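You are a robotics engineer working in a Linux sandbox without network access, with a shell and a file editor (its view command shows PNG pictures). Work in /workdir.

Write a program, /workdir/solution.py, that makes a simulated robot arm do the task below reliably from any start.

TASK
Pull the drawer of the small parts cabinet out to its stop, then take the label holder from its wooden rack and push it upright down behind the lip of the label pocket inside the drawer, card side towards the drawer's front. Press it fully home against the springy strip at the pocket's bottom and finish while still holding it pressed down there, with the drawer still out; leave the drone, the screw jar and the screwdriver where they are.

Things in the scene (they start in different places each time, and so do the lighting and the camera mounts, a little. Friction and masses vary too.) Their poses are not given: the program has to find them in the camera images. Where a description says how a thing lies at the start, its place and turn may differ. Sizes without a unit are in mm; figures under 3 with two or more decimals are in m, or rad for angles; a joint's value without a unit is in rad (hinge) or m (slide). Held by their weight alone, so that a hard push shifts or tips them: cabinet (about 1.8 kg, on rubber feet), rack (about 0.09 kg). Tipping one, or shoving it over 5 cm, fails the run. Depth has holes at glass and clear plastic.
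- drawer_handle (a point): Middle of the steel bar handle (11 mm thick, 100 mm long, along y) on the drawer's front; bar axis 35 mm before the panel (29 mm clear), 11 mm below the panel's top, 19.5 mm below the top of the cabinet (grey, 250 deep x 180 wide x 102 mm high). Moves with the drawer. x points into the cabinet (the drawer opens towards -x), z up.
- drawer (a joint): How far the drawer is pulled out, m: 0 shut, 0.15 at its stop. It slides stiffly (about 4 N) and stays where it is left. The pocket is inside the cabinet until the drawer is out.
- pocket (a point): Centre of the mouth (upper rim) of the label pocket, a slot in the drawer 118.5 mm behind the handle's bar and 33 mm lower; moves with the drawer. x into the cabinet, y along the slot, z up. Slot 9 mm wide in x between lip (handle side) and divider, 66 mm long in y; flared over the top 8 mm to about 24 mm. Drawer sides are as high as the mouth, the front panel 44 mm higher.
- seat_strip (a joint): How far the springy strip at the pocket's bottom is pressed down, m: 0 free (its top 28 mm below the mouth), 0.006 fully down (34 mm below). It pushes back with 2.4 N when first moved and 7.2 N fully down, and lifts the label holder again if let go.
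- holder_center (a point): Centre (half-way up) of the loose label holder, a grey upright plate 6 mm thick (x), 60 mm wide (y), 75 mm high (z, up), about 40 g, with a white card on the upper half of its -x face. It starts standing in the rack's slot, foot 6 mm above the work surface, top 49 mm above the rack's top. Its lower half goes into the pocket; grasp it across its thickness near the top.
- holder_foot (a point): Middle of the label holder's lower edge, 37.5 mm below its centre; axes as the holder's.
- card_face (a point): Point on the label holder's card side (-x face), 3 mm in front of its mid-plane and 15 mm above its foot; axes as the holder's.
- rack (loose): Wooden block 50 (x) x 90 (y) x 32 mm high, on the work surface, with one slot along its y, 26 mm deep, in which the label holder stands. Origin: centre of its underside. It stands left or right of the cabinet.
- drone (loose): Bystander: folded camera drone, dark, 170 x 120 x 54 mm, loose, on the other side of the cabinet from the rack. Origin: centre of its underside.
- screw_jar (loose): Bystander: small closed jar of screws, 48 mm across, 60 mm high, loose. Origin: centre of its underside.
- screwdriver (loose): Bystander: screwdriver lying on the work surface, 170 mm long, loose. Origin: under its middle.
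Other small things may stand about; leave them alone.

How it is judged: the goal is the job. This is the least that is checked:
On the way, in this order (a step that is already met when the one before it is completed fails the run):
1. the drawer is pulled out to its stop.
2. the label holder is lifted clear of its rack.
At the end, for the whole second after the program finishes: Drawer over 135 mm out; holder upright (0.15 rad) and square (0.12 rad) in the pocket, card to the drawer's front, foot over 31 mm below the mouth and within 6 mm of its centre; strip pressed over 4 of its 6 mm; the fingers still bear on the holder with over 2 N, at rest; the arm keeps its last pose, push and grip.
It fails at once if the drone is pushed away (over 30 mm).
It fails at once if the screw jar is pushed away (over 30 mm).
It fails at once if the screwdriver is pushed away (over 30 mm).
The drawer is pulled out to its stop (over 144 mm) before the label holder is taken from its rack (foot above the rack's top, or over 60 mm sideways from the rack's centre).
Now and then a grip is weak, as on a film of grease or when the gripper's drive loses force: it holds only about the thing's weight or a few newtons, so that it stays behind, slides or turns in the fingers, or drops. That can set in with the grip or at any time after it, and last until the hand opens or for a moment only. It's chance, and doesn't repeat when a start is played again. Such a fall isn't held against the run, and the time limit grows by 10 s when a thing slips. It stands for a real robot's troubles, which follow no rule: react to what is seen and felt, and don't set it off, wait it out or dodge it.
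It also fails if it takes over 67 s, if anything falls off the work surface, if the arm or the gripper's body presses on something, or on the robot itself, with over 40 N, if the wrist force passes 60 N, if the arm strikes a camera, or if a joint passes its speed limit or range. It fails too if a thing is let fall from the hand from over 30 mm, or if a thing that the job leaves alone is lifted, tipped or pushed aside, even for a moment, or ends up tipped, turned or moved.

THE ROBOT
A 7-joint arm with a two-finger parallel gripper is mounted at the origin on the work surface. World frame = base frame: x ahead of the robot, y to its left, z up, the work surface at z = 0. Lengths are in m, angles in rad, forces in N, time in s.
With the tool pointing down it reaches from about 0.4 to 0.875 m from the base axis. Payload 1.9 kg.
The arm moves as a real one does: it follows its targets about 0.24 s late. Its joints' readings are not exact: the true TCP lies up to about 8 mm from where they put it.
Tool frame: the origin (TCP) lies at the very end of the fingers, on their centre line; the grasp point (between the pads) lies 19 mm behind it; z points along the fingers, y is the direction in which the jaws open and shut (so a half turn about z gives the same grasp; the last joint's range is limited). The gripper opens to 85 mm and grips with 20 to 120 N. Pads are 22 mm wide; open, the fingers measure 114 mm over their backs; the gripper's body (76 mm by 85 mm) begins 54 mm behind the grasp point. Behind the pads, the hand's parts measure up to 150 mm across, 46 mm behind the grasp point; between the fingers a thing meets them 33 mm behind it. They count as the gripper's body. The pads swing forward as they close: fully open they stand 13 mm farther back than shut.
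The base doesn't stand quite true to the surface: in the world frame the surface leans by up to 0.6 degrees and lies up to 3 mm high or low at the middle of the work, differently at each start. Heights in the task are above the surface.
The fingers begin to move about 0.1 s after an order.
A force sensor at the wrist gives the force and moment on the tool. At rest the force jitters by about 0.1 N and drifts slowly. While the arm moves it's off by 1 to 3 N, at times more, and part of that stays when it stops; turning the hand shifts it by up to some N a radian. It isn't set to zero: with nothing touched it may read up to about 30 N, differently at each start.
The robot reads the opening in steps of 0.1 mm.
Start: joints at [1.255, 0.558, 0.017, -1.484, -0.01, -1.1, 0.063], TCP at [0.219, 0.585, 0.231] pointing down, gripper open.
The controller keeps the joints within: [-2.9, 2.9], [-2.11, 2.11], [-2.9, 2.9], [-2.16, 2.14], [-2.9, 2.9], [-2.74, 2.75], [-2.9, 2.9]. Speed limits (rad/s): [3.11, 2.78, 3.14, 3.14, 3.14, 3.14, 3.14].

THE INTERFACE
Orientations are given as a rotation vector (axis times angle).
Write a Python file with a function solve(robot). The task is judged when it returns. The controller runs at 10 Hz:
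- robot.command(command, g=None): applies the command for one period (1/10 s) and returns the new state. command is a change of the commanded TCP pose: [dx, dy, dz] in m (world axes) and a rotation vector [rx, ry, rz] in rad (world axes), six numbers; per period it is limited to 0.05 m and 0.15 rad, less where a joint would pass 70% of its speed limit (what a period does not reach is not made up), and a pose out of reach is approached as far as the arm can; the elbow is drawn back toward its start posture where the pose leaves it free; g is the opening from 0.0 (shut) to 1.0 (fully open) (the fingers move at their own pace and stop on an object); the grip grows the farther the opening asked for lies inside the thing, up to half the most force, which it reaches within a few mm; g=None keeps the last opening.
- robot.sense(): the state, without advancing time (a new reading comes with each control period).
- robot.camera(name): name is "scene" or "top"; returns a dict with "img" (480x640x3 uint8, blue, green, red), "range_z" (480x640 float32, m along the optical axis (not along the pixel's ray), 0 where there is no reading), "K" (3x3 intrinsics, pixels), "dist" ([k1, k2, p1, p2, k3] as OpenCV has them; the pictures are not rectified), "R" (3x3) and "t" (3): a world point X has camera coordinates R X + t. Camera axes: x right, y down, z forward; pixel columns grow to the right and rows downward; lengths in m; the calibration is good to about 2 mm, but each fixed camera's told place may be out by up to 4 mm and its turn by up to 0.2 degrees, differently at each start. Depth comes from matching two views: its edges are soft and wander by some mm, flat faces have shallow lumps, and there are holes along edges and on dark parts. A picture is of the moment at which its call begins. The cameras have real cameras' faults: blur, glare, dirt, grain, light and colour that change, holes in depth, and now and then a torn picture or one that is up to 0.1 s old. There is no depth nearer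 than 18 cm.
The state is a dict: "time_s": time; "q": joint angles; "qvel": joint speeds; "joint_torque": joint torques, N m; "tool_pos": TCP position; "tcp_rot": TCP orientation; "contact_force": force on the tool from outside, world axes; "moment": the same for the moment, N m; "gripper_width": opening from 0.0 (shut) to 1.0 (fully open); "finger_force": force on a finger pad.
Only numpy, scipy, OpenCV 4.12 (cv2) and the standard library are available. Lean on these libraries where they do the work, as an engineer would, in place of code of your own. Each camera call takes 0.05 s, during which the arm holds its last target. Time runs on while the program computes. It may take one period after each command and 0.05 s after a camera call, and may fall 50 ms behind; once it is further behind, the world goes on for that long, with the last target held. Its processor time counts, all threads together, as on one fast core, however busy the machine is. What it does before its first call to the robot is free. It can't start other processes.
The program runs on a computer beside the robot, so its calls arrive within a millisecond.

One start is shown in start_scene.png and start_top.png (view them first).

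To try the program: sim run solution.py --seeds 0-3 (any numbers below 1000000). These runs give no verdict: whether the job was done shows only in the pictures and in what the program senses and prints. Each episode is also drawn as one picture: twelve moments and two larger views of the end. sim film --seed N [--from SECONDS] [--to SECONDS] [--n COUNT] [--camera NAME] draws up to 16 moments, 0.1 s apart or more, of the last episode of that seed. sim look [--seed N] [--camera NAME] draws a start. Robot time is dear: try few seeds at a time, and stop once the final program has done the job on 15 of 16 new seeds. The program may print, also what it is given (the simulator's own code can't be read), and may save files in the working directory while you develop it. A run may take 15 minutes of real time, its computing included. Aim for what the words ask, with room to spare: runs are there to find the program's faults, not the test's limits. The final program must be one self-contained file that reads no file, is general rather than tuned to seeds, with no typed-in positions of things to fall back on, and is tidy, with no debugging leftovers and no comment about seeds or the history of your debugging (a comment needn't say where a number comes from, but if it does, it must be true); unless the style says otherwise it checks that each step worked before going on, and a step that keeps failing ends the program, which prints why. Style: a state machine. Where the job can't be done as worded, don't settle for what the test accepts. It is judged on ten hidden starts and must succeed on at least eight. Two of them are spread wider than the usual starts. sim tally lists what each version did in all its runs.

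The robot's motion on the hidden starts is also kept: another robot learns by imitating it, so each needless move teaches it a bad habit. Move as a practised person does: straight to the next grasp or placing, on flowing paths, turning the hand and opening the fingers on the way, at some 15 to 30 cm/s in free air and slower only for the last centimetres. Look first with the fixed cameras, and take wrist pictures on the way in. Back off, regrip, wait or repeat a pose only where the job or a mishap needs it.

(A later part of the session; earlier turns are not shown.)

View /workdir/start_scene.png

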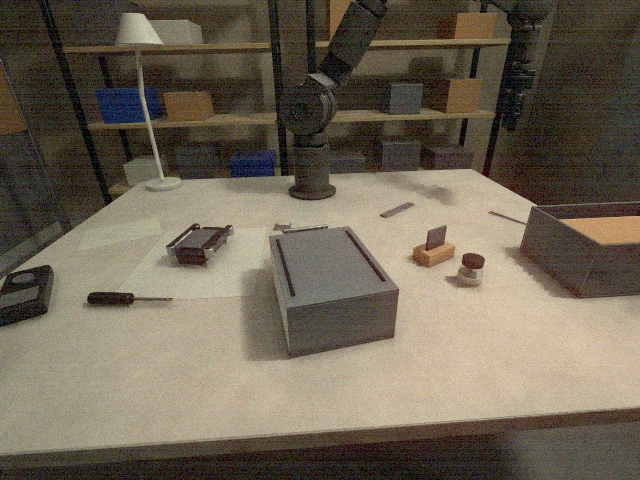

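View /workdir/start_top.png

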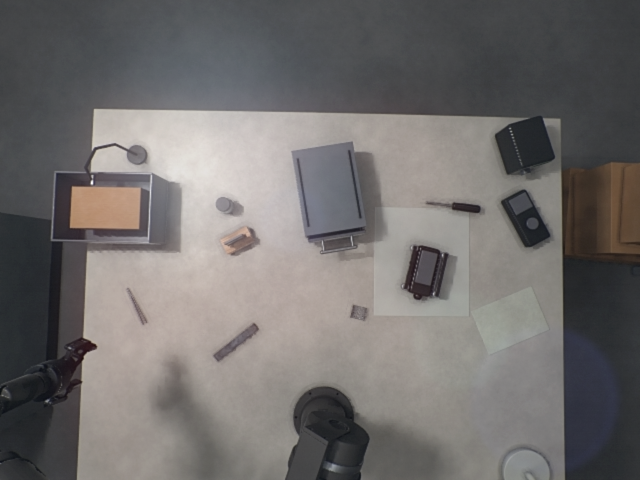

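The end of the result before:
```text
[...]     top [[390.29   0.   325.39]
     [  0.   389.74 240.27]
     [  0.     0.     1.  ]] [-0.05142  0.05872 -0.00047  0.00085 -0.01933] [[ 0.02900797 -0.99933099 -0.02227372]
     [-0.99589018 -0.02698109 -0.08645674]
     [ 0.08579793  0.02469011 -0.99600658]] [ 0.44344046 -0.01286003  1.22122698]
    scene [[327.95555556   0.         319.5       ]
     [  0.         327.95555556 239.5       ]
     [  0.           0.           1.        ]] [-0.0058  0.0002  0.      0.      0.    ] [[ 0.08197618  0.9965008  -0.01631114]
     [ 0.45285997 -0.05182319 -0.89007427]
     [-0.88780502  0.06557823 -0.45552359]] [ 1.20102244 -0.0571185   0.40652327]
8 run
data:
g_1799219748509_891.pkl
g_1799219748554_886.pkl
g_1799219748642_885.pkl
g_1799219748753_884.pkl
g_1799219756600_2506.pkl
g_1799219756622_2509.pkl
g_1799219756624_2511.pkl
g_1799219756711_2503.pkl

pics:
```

```bash
cd /workdir; cd data; mv g_*885.pkl s0.pkl; mv g_*884.pkl s1.pkl; mv g_*886.pkl s2.pkl; mv g_*891.pkl s3.pkl; mv g_*2503.pkl s4.pkl; mv g_*2506.pkl s5.pkl; mv g_*2509.pkl s6.pkl; mv g_*2511.pkl s7.pkl; cd ..
cat > v.py <<'E'
import pickle,numpy as np,cv2
def load(i): return pickle.load(open(f'data/s{i}.pkl','rb'))
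def cloud(c):
    u,v=np.meshgrid(np.arange(640.),np.arange(480.))
    n=cv2.undistortPoints(np.stack([u,v],-1).reshape(-1,1,2),c['K'],np.array(c['dist'])).reshape(480,640,2)
    z=c['range_z'];P=np.dstack([n*z[...,None],z])
    return (P-c['t'])@c['R'],z>0
def hcol(c,lo=-.01,hi=.12):
    P,m=cloud(c);h=cv2.applyColorMap((np.clip((P[...,2]-lo)/(hi-lo),0,1)*255).astype('u1'),cv2.COLORMAP_TURBO);h[~m]=0;return h
if __name__=='__main__':
  for cam,sl in(('top',np.s_[100:330,160:500]),('scene',np.s_[160:390,130:540])):
    for k in (0,4):
      rows=[]
      for i in range(k,k+4):
        c=load(i)[cam][0]
        rows.append(np.hstack([c['img'][sl],hcol(c)[sl]]))
      cv2.imwrite(f'pics/{cam}{k}.png',cv2.resize(np.vstack(rows),None,fx=2,fy=2,interpolation=cv2.INTER_CUBIC))
E
python3 v.py
```

View /workdir/pics/top0.png

View /workdir/pics/scene0.png

View /workdir/pics/top4.png

View /workdir/pics/scene4.png

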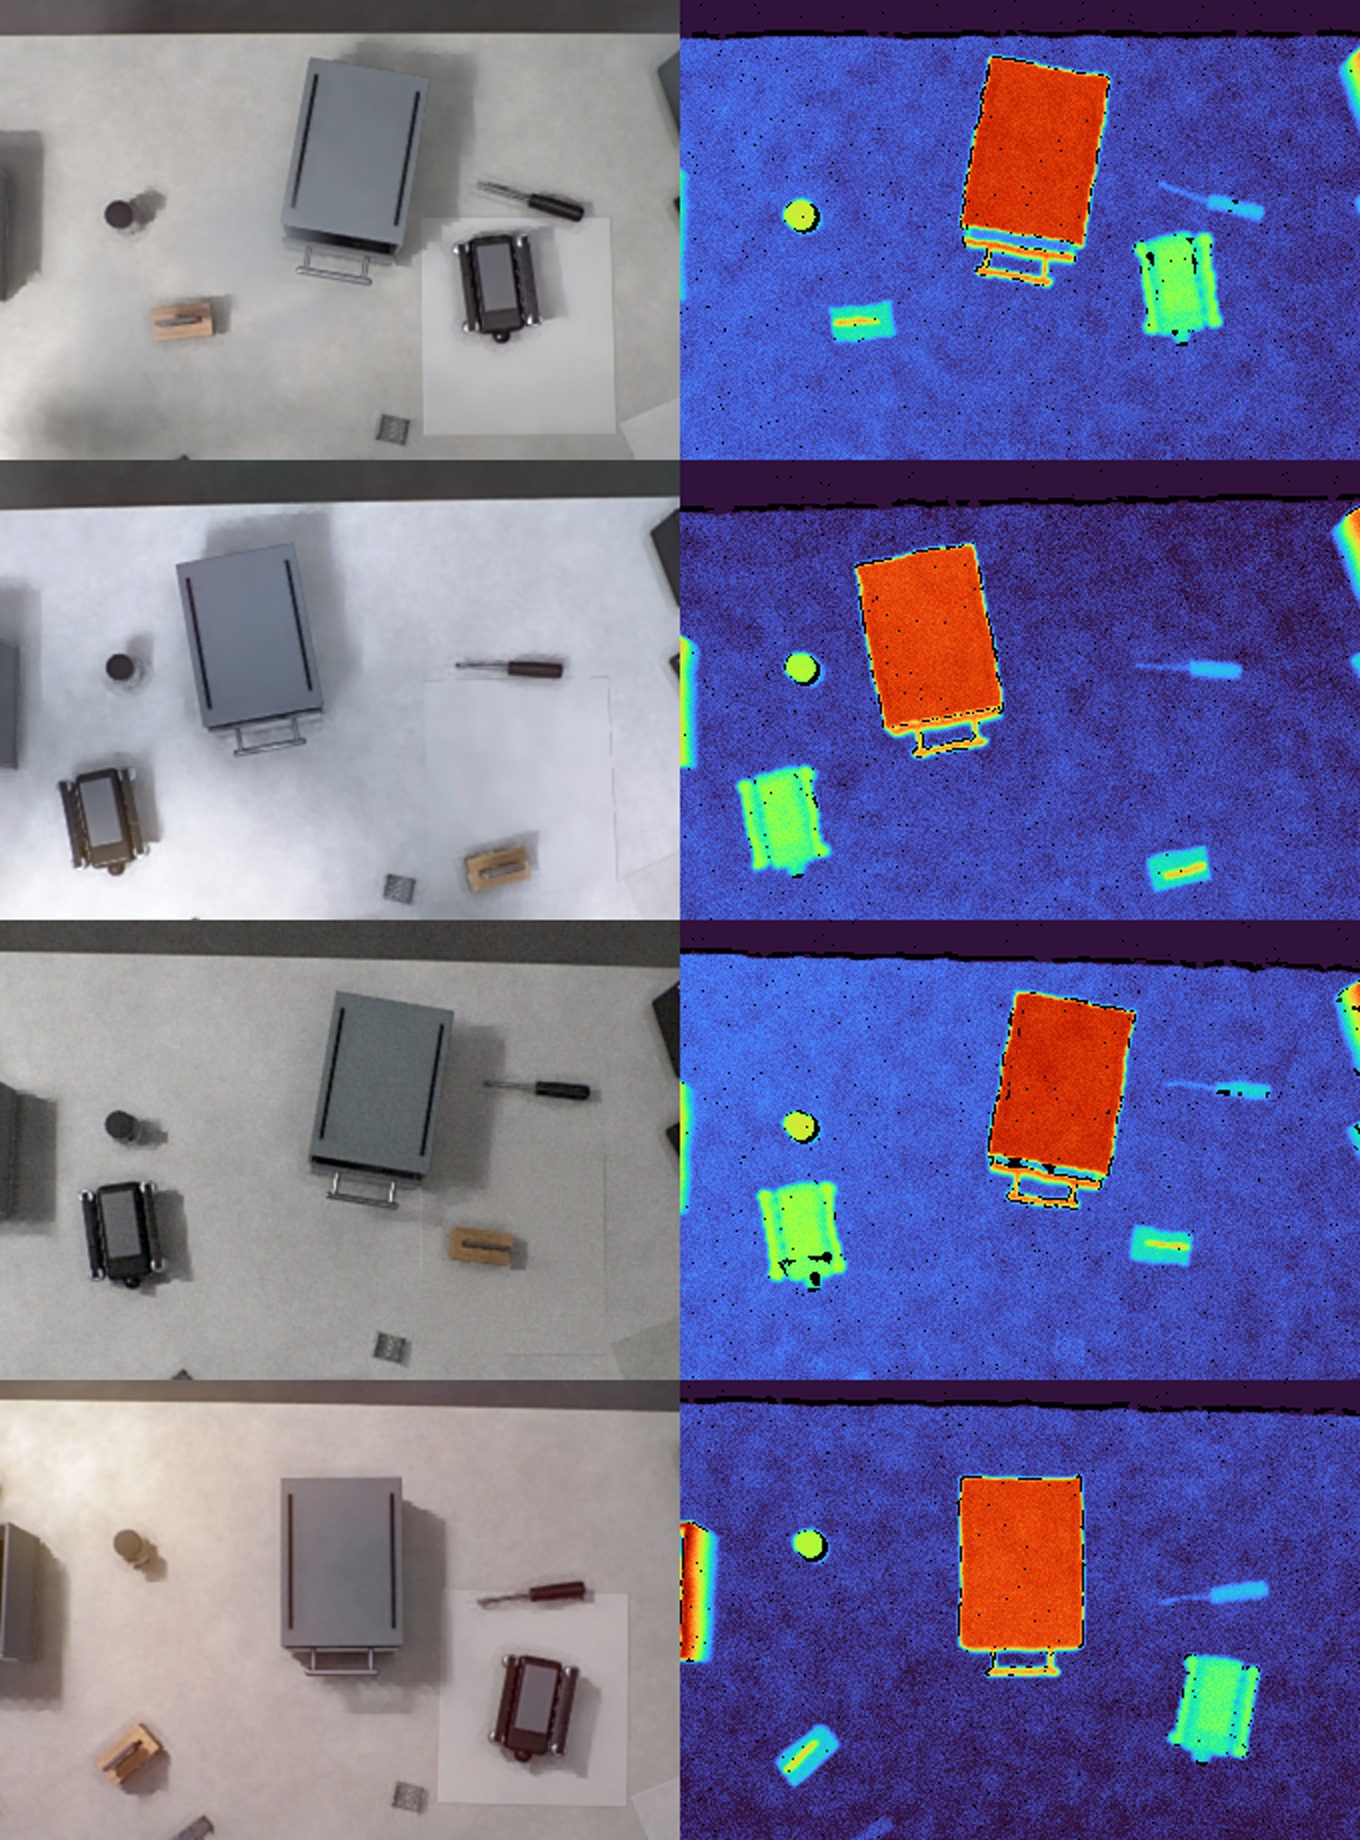

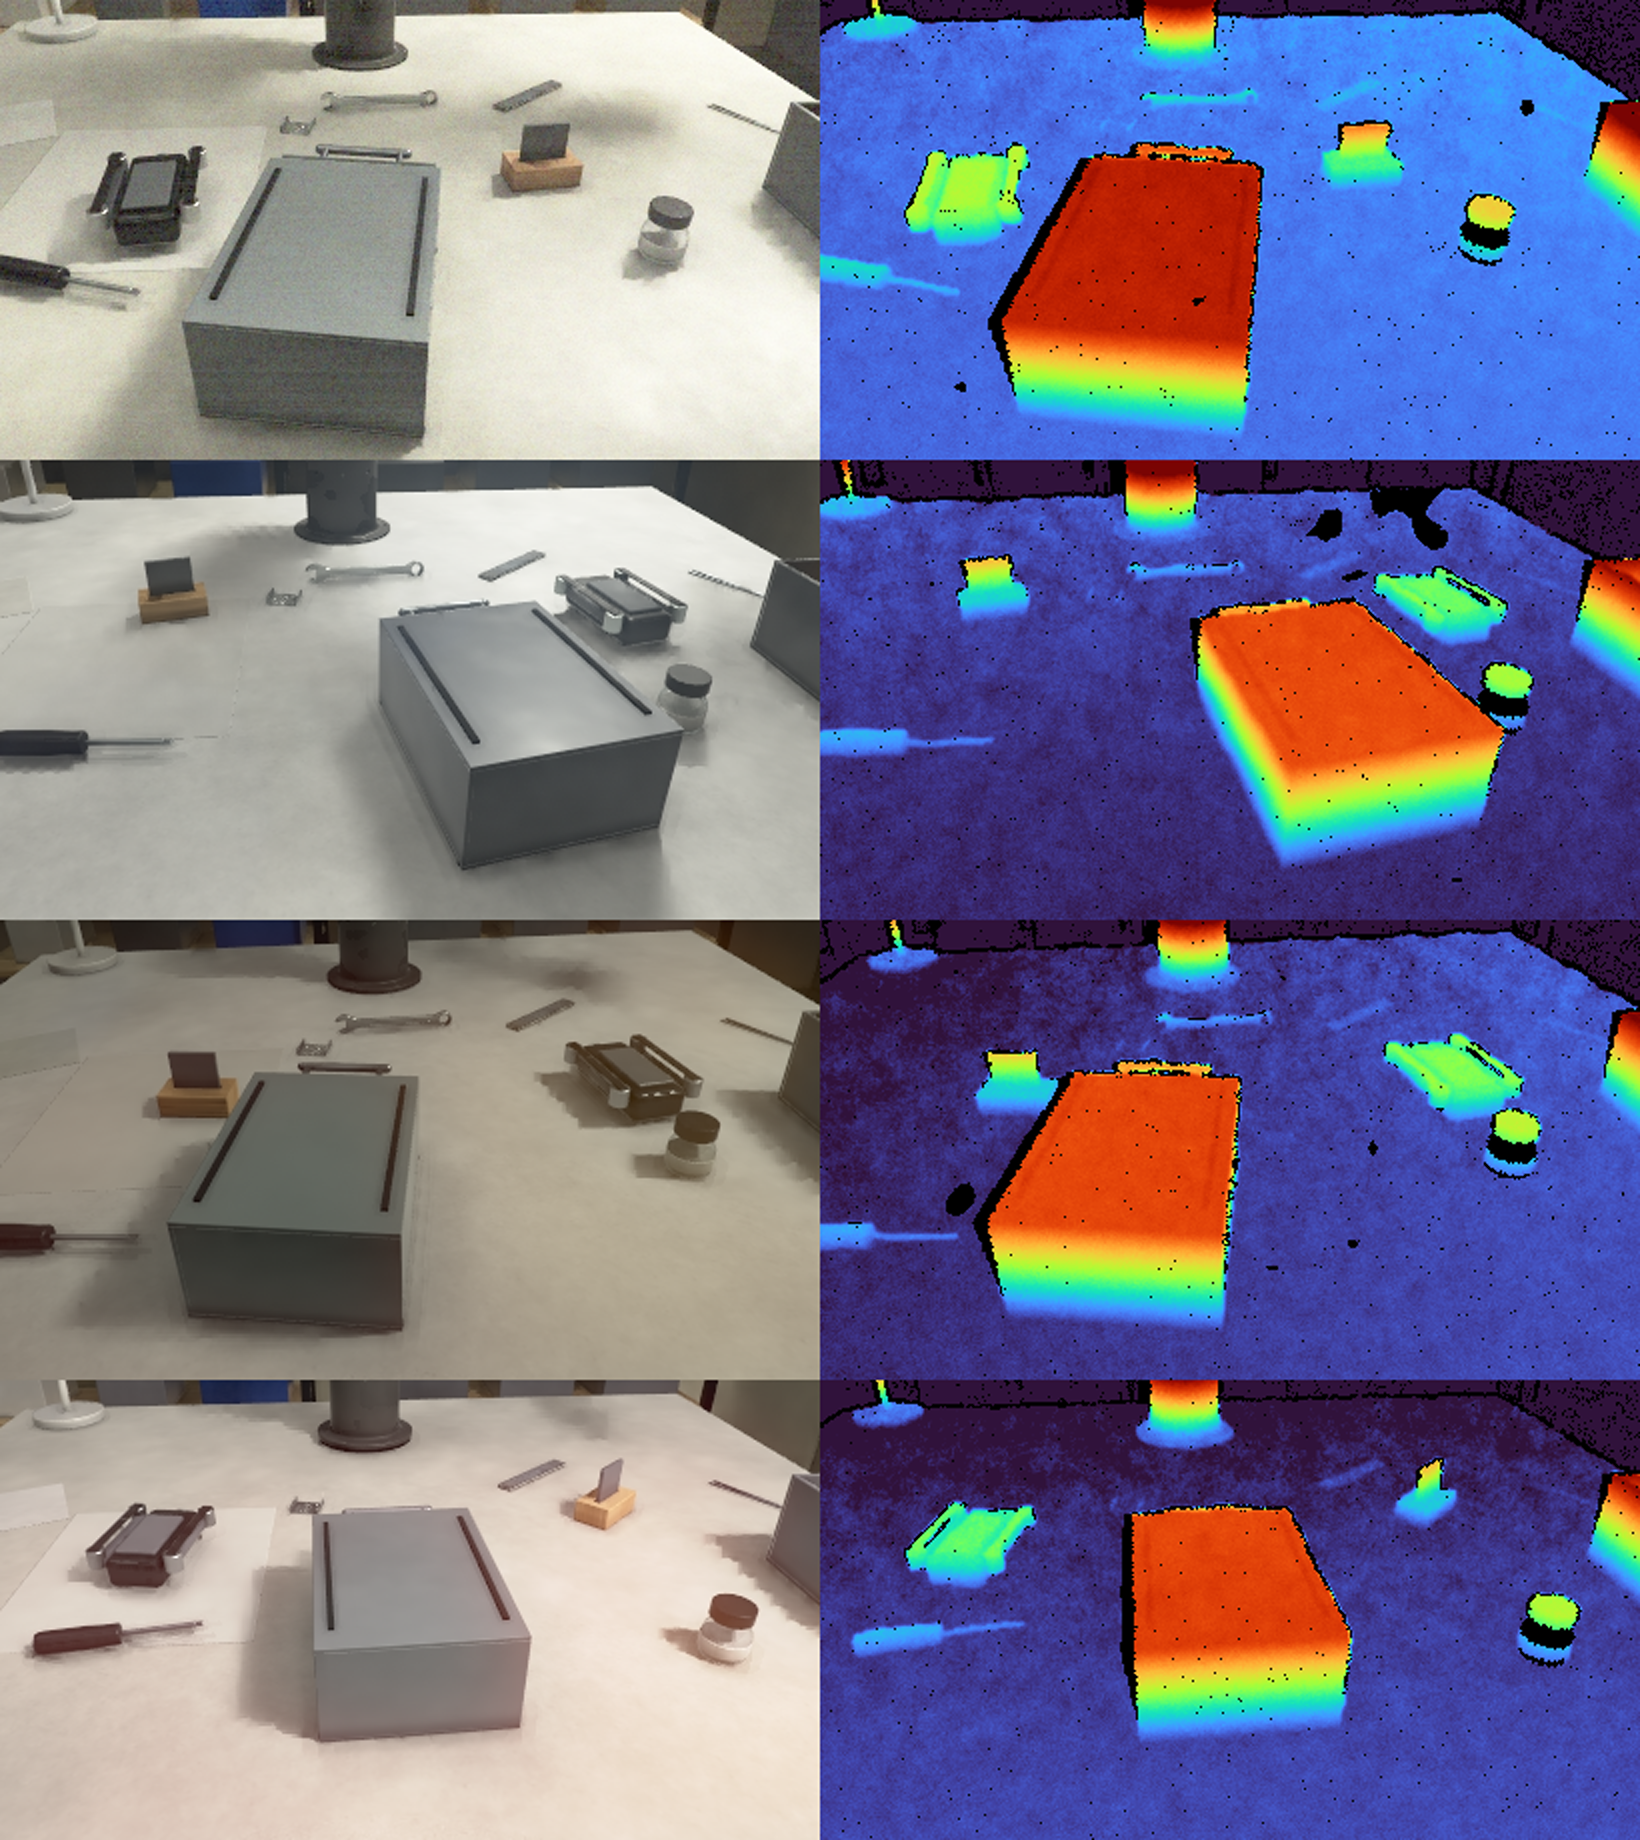

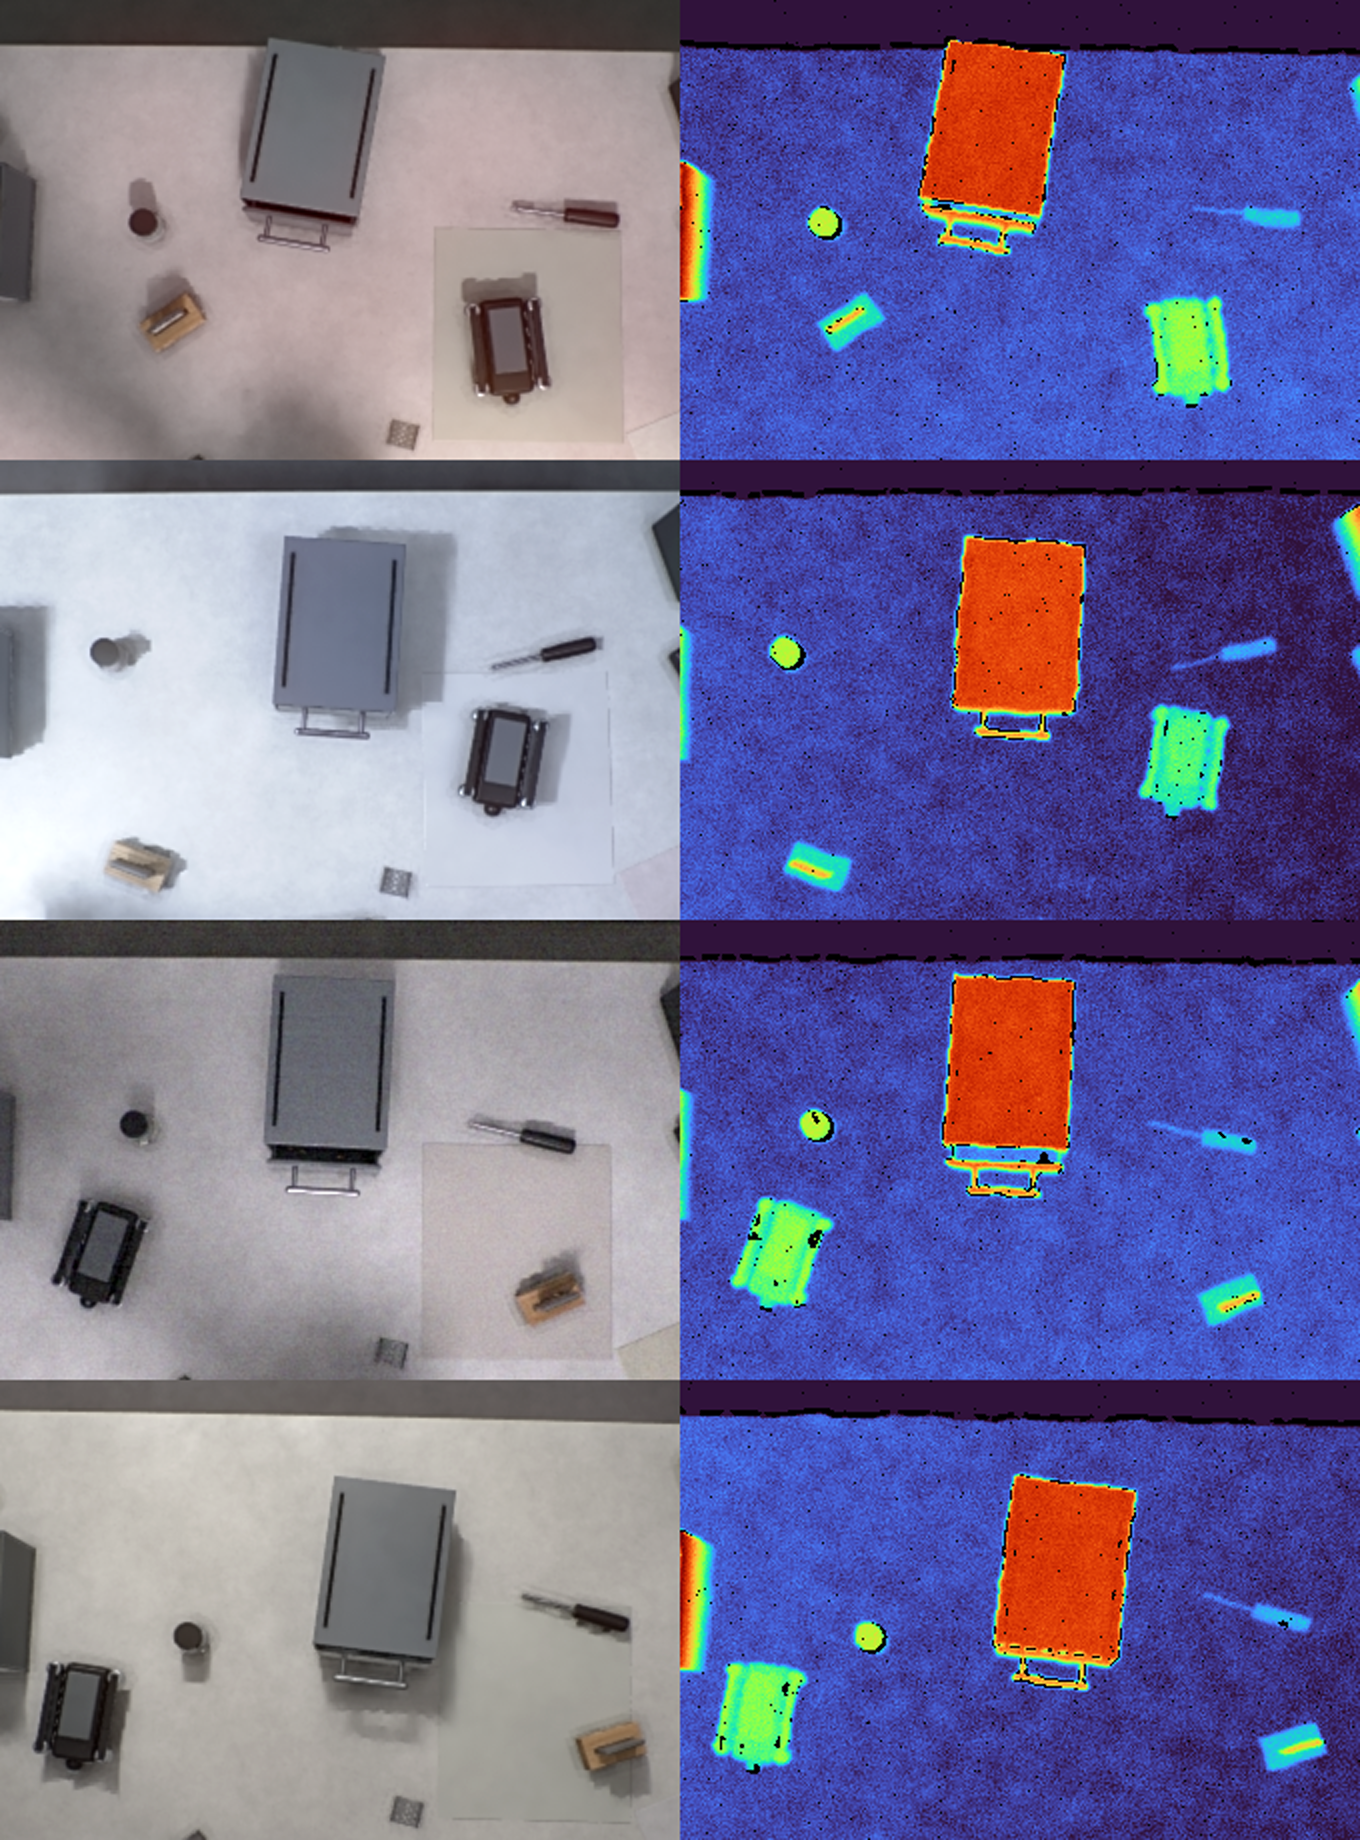

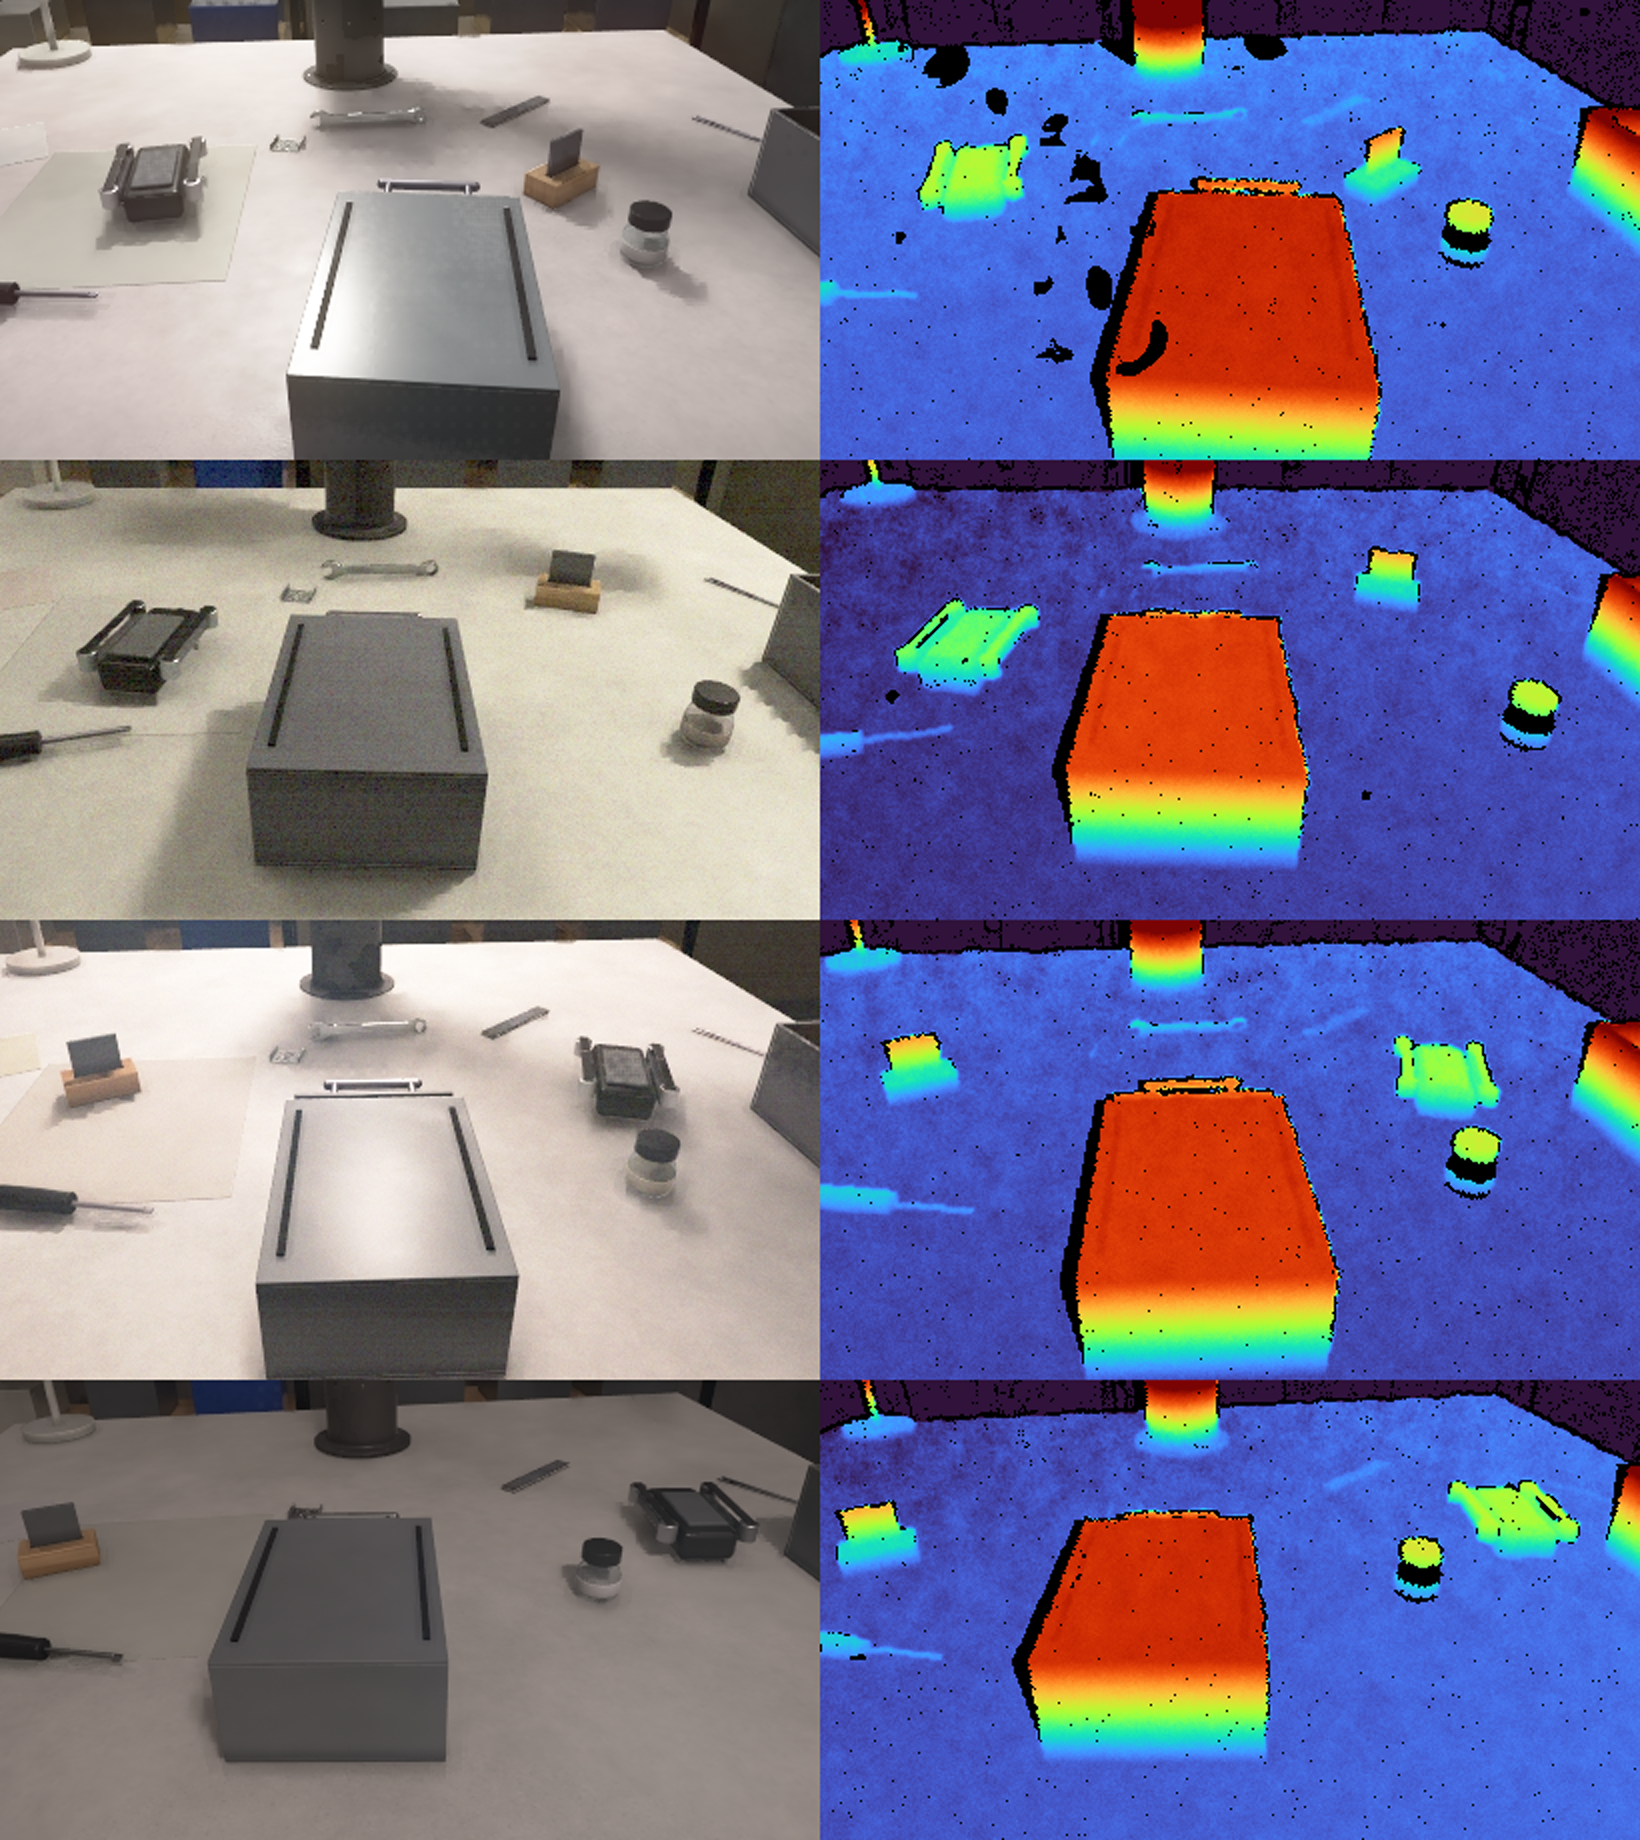

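```bash
cd /workdir; cat > p0.py <<'E'
import numpy as np,cv2
from scipy.optimize import least_squares
from v import *
def plane(P,m):
    Q=P[m][::7];Q=Q[(Q[:,0]>.3)&(Q[:,0]<.9)&(abs(Q[:,1])<.45)&(abs(Q[:,2])<.025)]
    A=np.c_[Q[:,:2],np.ones(len(Q))];k=np.ones(len(Q),bool)
    for t in(.008,.004,.003,.003):
        c=np.linalg.lstsq(A[k],Q[k,2],rcond=None)[0];k=abs(A@c-Q[:,2])<t
    return c
def rz(a): return np.array([[np.cos(a),-np.sin(a)],[np.sin(a),np.cos(a)]])
def blobs(P,mask,op):
    mask=cv2.morphologyEx(mask.astype('u1'),cv2.MORPH_CLOSE,np.ones((3,3)))&mask if op<2 else cv2.morphologyEx(mask.astype('u1'),cv2.MORPH_OPEN,np.ones((op,op)))
    n,l,st,_=cv2.connectedComponentsWithStats(mask)
    for i in range(1,n):
        if st[i,4]<15: continue
        Q=P[l==i];(cx,cy),(a,b),t=cv2.minAreaRect((Q[:,:2]*1000).astype('f4'));t=np.radians(t)
        if a<b:a,b,t=b,a,t+np.pi/2
        yield np.array([cx,cy])/1000,a/1000,b/1000,t,Q
def wrap(t): return (t+np.pi/2)%np.pi-np.pi/2
def rough(c):
    P,m=cloud(c);pl=plane(P,m);h=P[...,2]-P[...,:2]@pl[:2]-pl[2]
    cab=min(blobs(P,m&(abs(h-.102)<.007),3),key=lambda b:abs(b[1]-.25)+abs(b[2]-.18))
    rack=min(blobs(P,m&(h>.02)&(h<.09),1),key=lambda b:abs(b[1]-.09)+abs(b[2]-.05))
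    yaw=wrap(cab[3]);L=(P[...,:2]-cab[0])@rz(yaw)
    k=m&(h>.065)&(h<.1)&(abs(L[...,1])<.03)&(L[...,0]<-.14)&(L[...,0]>-.33)
    x=L[k][:,0];x=x[x<np.percentile(x,5)+.016]
    return pl,cab,rack,yaw,np.median(x)
if __name__=='__main__':
  np.set_printoptions(precision=4,suppress=True)
  for i in range(8):
    d=load(i)
    for cam in('top','scene'):
      for c in d[cam][:2]:
        try:
          pl,cab,rack,yaw,bx=rough(c)
        except Exception as e: print(e);continue
        print(i,cam[:3],pl[:2],'z %.4f'%(pl@[.6,0,1]),cab[0],np.array([cab[1],cab[2],yaw,bx,np.median(cab[4][:,2])-pl@[*cab[0],1]]),rack[0],np.array([rack[1],rack[2],wrap(rack[3]+np.pi/2)]))
E
python3 p0.py
```

```text
0 top [-0.0007  0.0061] z 0.0012 [ 0.7384 -0.0442] [ 0.2474  0.1753 -0.179  -0.1857  0.1024] [0.4894 0.2214] [0.0919 0.0531 0.1096]
0 top [-0.0004  0.006 ] z 0.0011 [ 0.7375 -0.0442] [ 0.2498  0.1761 -0.1678 -0.1841  0.1024] [0.4899 0.2197] [0.0958 0.0522 0.1005]
0 sce [-0.0044  0.008 ] z 0.0085 [ 0.7264 -0.0461] [ 0.2657  0.1794 -0.1729 -0.1963  0.1018] [-0.7989 -1.2449] [ 0.0796  0.0351 -0.9691]
0 sce [-0.0048  0.0079] z 0.0085 [ 0.7266 -0.046 ] [ 0.2651  0.1794 -0.1784 -0.1863  0.1019] [ 0.6631 -0.3583] [ 0.0841  0.0219 -0.3068]
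1 top [-0.01    0.0026] z -0.0019 [0.7079 0.1249] [ 0.2482  0.1787  0.1698 -0.1709  0.1025] [ 0.3489 -0.2506] [0.0912 0.0537 0.2156]
1 top [-0.0095  0.0028] z -0.0019 [0.7068 0.1247] [ 0.2448  0.1796  0.1633 -0.1694  0.1023] [ 0.3475 -0.2509] [0.0938 0.0548 0.1588]
1 sce [-0.0088  0.0013] z -0.0038 [0.7029 0.1196] [ 0.2645  0.1886  0.1587 -0.1812  0.1021] [0.6521 0.3457] [0.1086 0.0417 0.6854]
1 sce [-0.0087  0.0014] z -0.0039 [0.7031 0.1187] [ 0.2648  0.1867  0.1616 -0.1724  0.102 ] [0.6558 0.3393] [0.0929 0.0404 0.7362]
2 top [0.0035 0.0068] z 0.0030 [ 0.7266 -0.0769] [ 0.2465  0.1765 -0.1437 -0.179   0.1018] [ 0.4875 -0.2431] [ 0.0924  0.0517 -0.1098]
2 top [0.0035 0.007 ] z 0.0030 [ 0.7283 -0.0782] [ 0.2486  0.1744 -0.1463 -0.1794  0.1019] [ 0.4863 -0.2423] [ 0.0921  0.05   -0.1091]
2 sce [0.0013 0.0104] z -0.0029 [ 0.7152 -0.0768] [ 0.2646  0.1817 -0.1358 -0.1913  0.1024] [-0.7992 -1.2484] [ 0.0805  0.0279 -0.9223]
2 sce [0.0013 0.0103] z -0.0028 [ 0.7149 -0.0771] [ 0.2657  0.1823 -0.135  -0.1873  0.1023] [0.645 0.338] [0.0885 0.0437 0.5522]
3 top [0.009  0.0002] z -0.0036 [0.6721 0.0075] [ 0.2489  0.1746  0.0269 -0.159   0.1023] [0.3774 0.3379] [0.0993 0.0513 0.7518]
3 top [0.0087 0.0003] z -0.0037 [0.6718 0.0089] [ 0.2484  0.1778  0.0245 -0.1587  0.1025] [0.3776 0.3358] [0.0966 0.0545 0.759 ]
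3 sce [0.0102 0.0016] z -0.0032 [0.6654 0.0113] [ 0.2703  0.1822  0.0384 -0.1743  0.1025] [0.6805 0.3633] [0.1069 0.0417 0.7608]
3 sce [0.01   0.0017] z -0.0032 [0.6658 0.0114] [ 0.2689  0.1819  0.0311 -0.1621  0.1025] [-0.8009 -0.1546] [ 0.0866  0.0274 -1.5664]
4 top [-0.0071 -0.0028] z 0.0013 [0.7848 0.0414] [ 0.2462  0.1766 -0.1434 -0.1806  0.1023] [0.4896 0.2641] [0.0923 0.0511 0.5925]
4 top [-0.0074 -0.0026] z 0.0012 [0.7836 0.0409] [ 0.2458  0.1771 -0.1509 -0.1787  0.1025] [0.4894 0.2627] [0.0914 0.0509 0.5908]
4 sce [-0.0083 -0.0008] z 0.0062 [0.7821 0.0445] [ 0.2602  0.1809 -0.1495 -0.1948  0.1018] [ 0.6697 -0.3983] [ 0.0841  0.0228 -0.0845]
4 sce [-0.0085 -0.0009] z 0.0063 [0.7805 0.0447] [ 0.2636  0.1805 -0.1522 -0.1806  0.1017] [ 0.6697 -0.3983] [ 0.0854  0.0242 -0.1759]
5 top [-0.001   0.0087] z -0.0030 [ 0.7071 -0.0181] [ 0.2497  0.1754 -0.0742 -0.1617  0.1024] [0.3502 0.2963] [ 0.0928  0.0527 -0.3327]
5 top [-0.0008  0.0084] z -0.0030 [ 0.7075 -0.0164] [ 0.2493  0.1775 -0.0769 -0.1615  0.1022] [0.3501 0.2962] [ 0.0897  0.0544 -0.3776]
5 sce [-0.003   0.0073] z -0.0013 [ 0.7011 -0.0175] [ 0.2701  0.1809 -0.0778 -0.1836  0.1024] [-0.1527 -0.6319] [ 0.1051  0.0496 -1.1443]
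5 sce [-0.0027  0.0073] z -0.0014 [ 0.7038 -0.0181] [ 0.2658  0.1805 -0.0759 -0.1588  0.1024] [-0.8036 -1.2596] [ 0.0885  0.039  -1.0276]
6 top [-0.0065 -0.0021] z 0.0006 [ 0.7566 -0.0046] [ 0.2464  0.1756 -0.0382 -0.1906  0.1024] [ 0.4067 -0.3506] [0.0913 0.0511 0.3902]
6 top [-0.0073 -0.002 ] z 0.0006 [ 0.7564 -0.0039] [ 0.2467  0.1761 -0.0487 -0.1901  0.1025] [ 0.4054 -0.3507] [0.0936 0.0518 0.386 ]
6 sce [-0.0067  0.0013] z 0.0014 [ 0.7498 -0.0018] [ 0.2687  0.1817 -0.041  -0.1902  0.1023] [-0.8213  1.1585] [0.1035 0.0377 1.0735]
6 sce [-0.0067  0.0013] z 0.0014 [ 0.7497 -0.002 ] [ 0.2698  0.1817 -0.0398 -0.1889  0.1023] [-0.1606 -0.6029] [ 0.1025  0.0548 -1.0828]
7 top [0.0059 0.007 ] z -0.0011 [ 0.6798 -0.0576] [ 0.2513  0.1772 -0.0972 -0.1683  0.1025] [ 0.4278 -0.4166] [0.0918 0.0506 0.3575]
7 top [0.0062 0.0067] z -0.0010 [ 0.6813 -0.0581] [ 0.2504  0.1757 -0.0977 -0.1703  0.1022] [ 0.4292 -0.4168] [0.0959 0.0518 0.3468]
7 sce [0.0015 0.0085] z 0.0039 [ 0.6748 -0.056 ] [ 0.2704  0.1797 -0.0933 -0.1768  0.1019] [0.5684 0.2424] [0.0718 0.0409 1.0461]
7 sce [0.0014 0.0085] z 0.0039 [ 0.6753 -0.0559] [ 0.2696  0.1791 -0.1056 -0.1809  0.1018] [ 0.5038 -0.0302] [ 0.0904  0.0591 -0.2023]
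```

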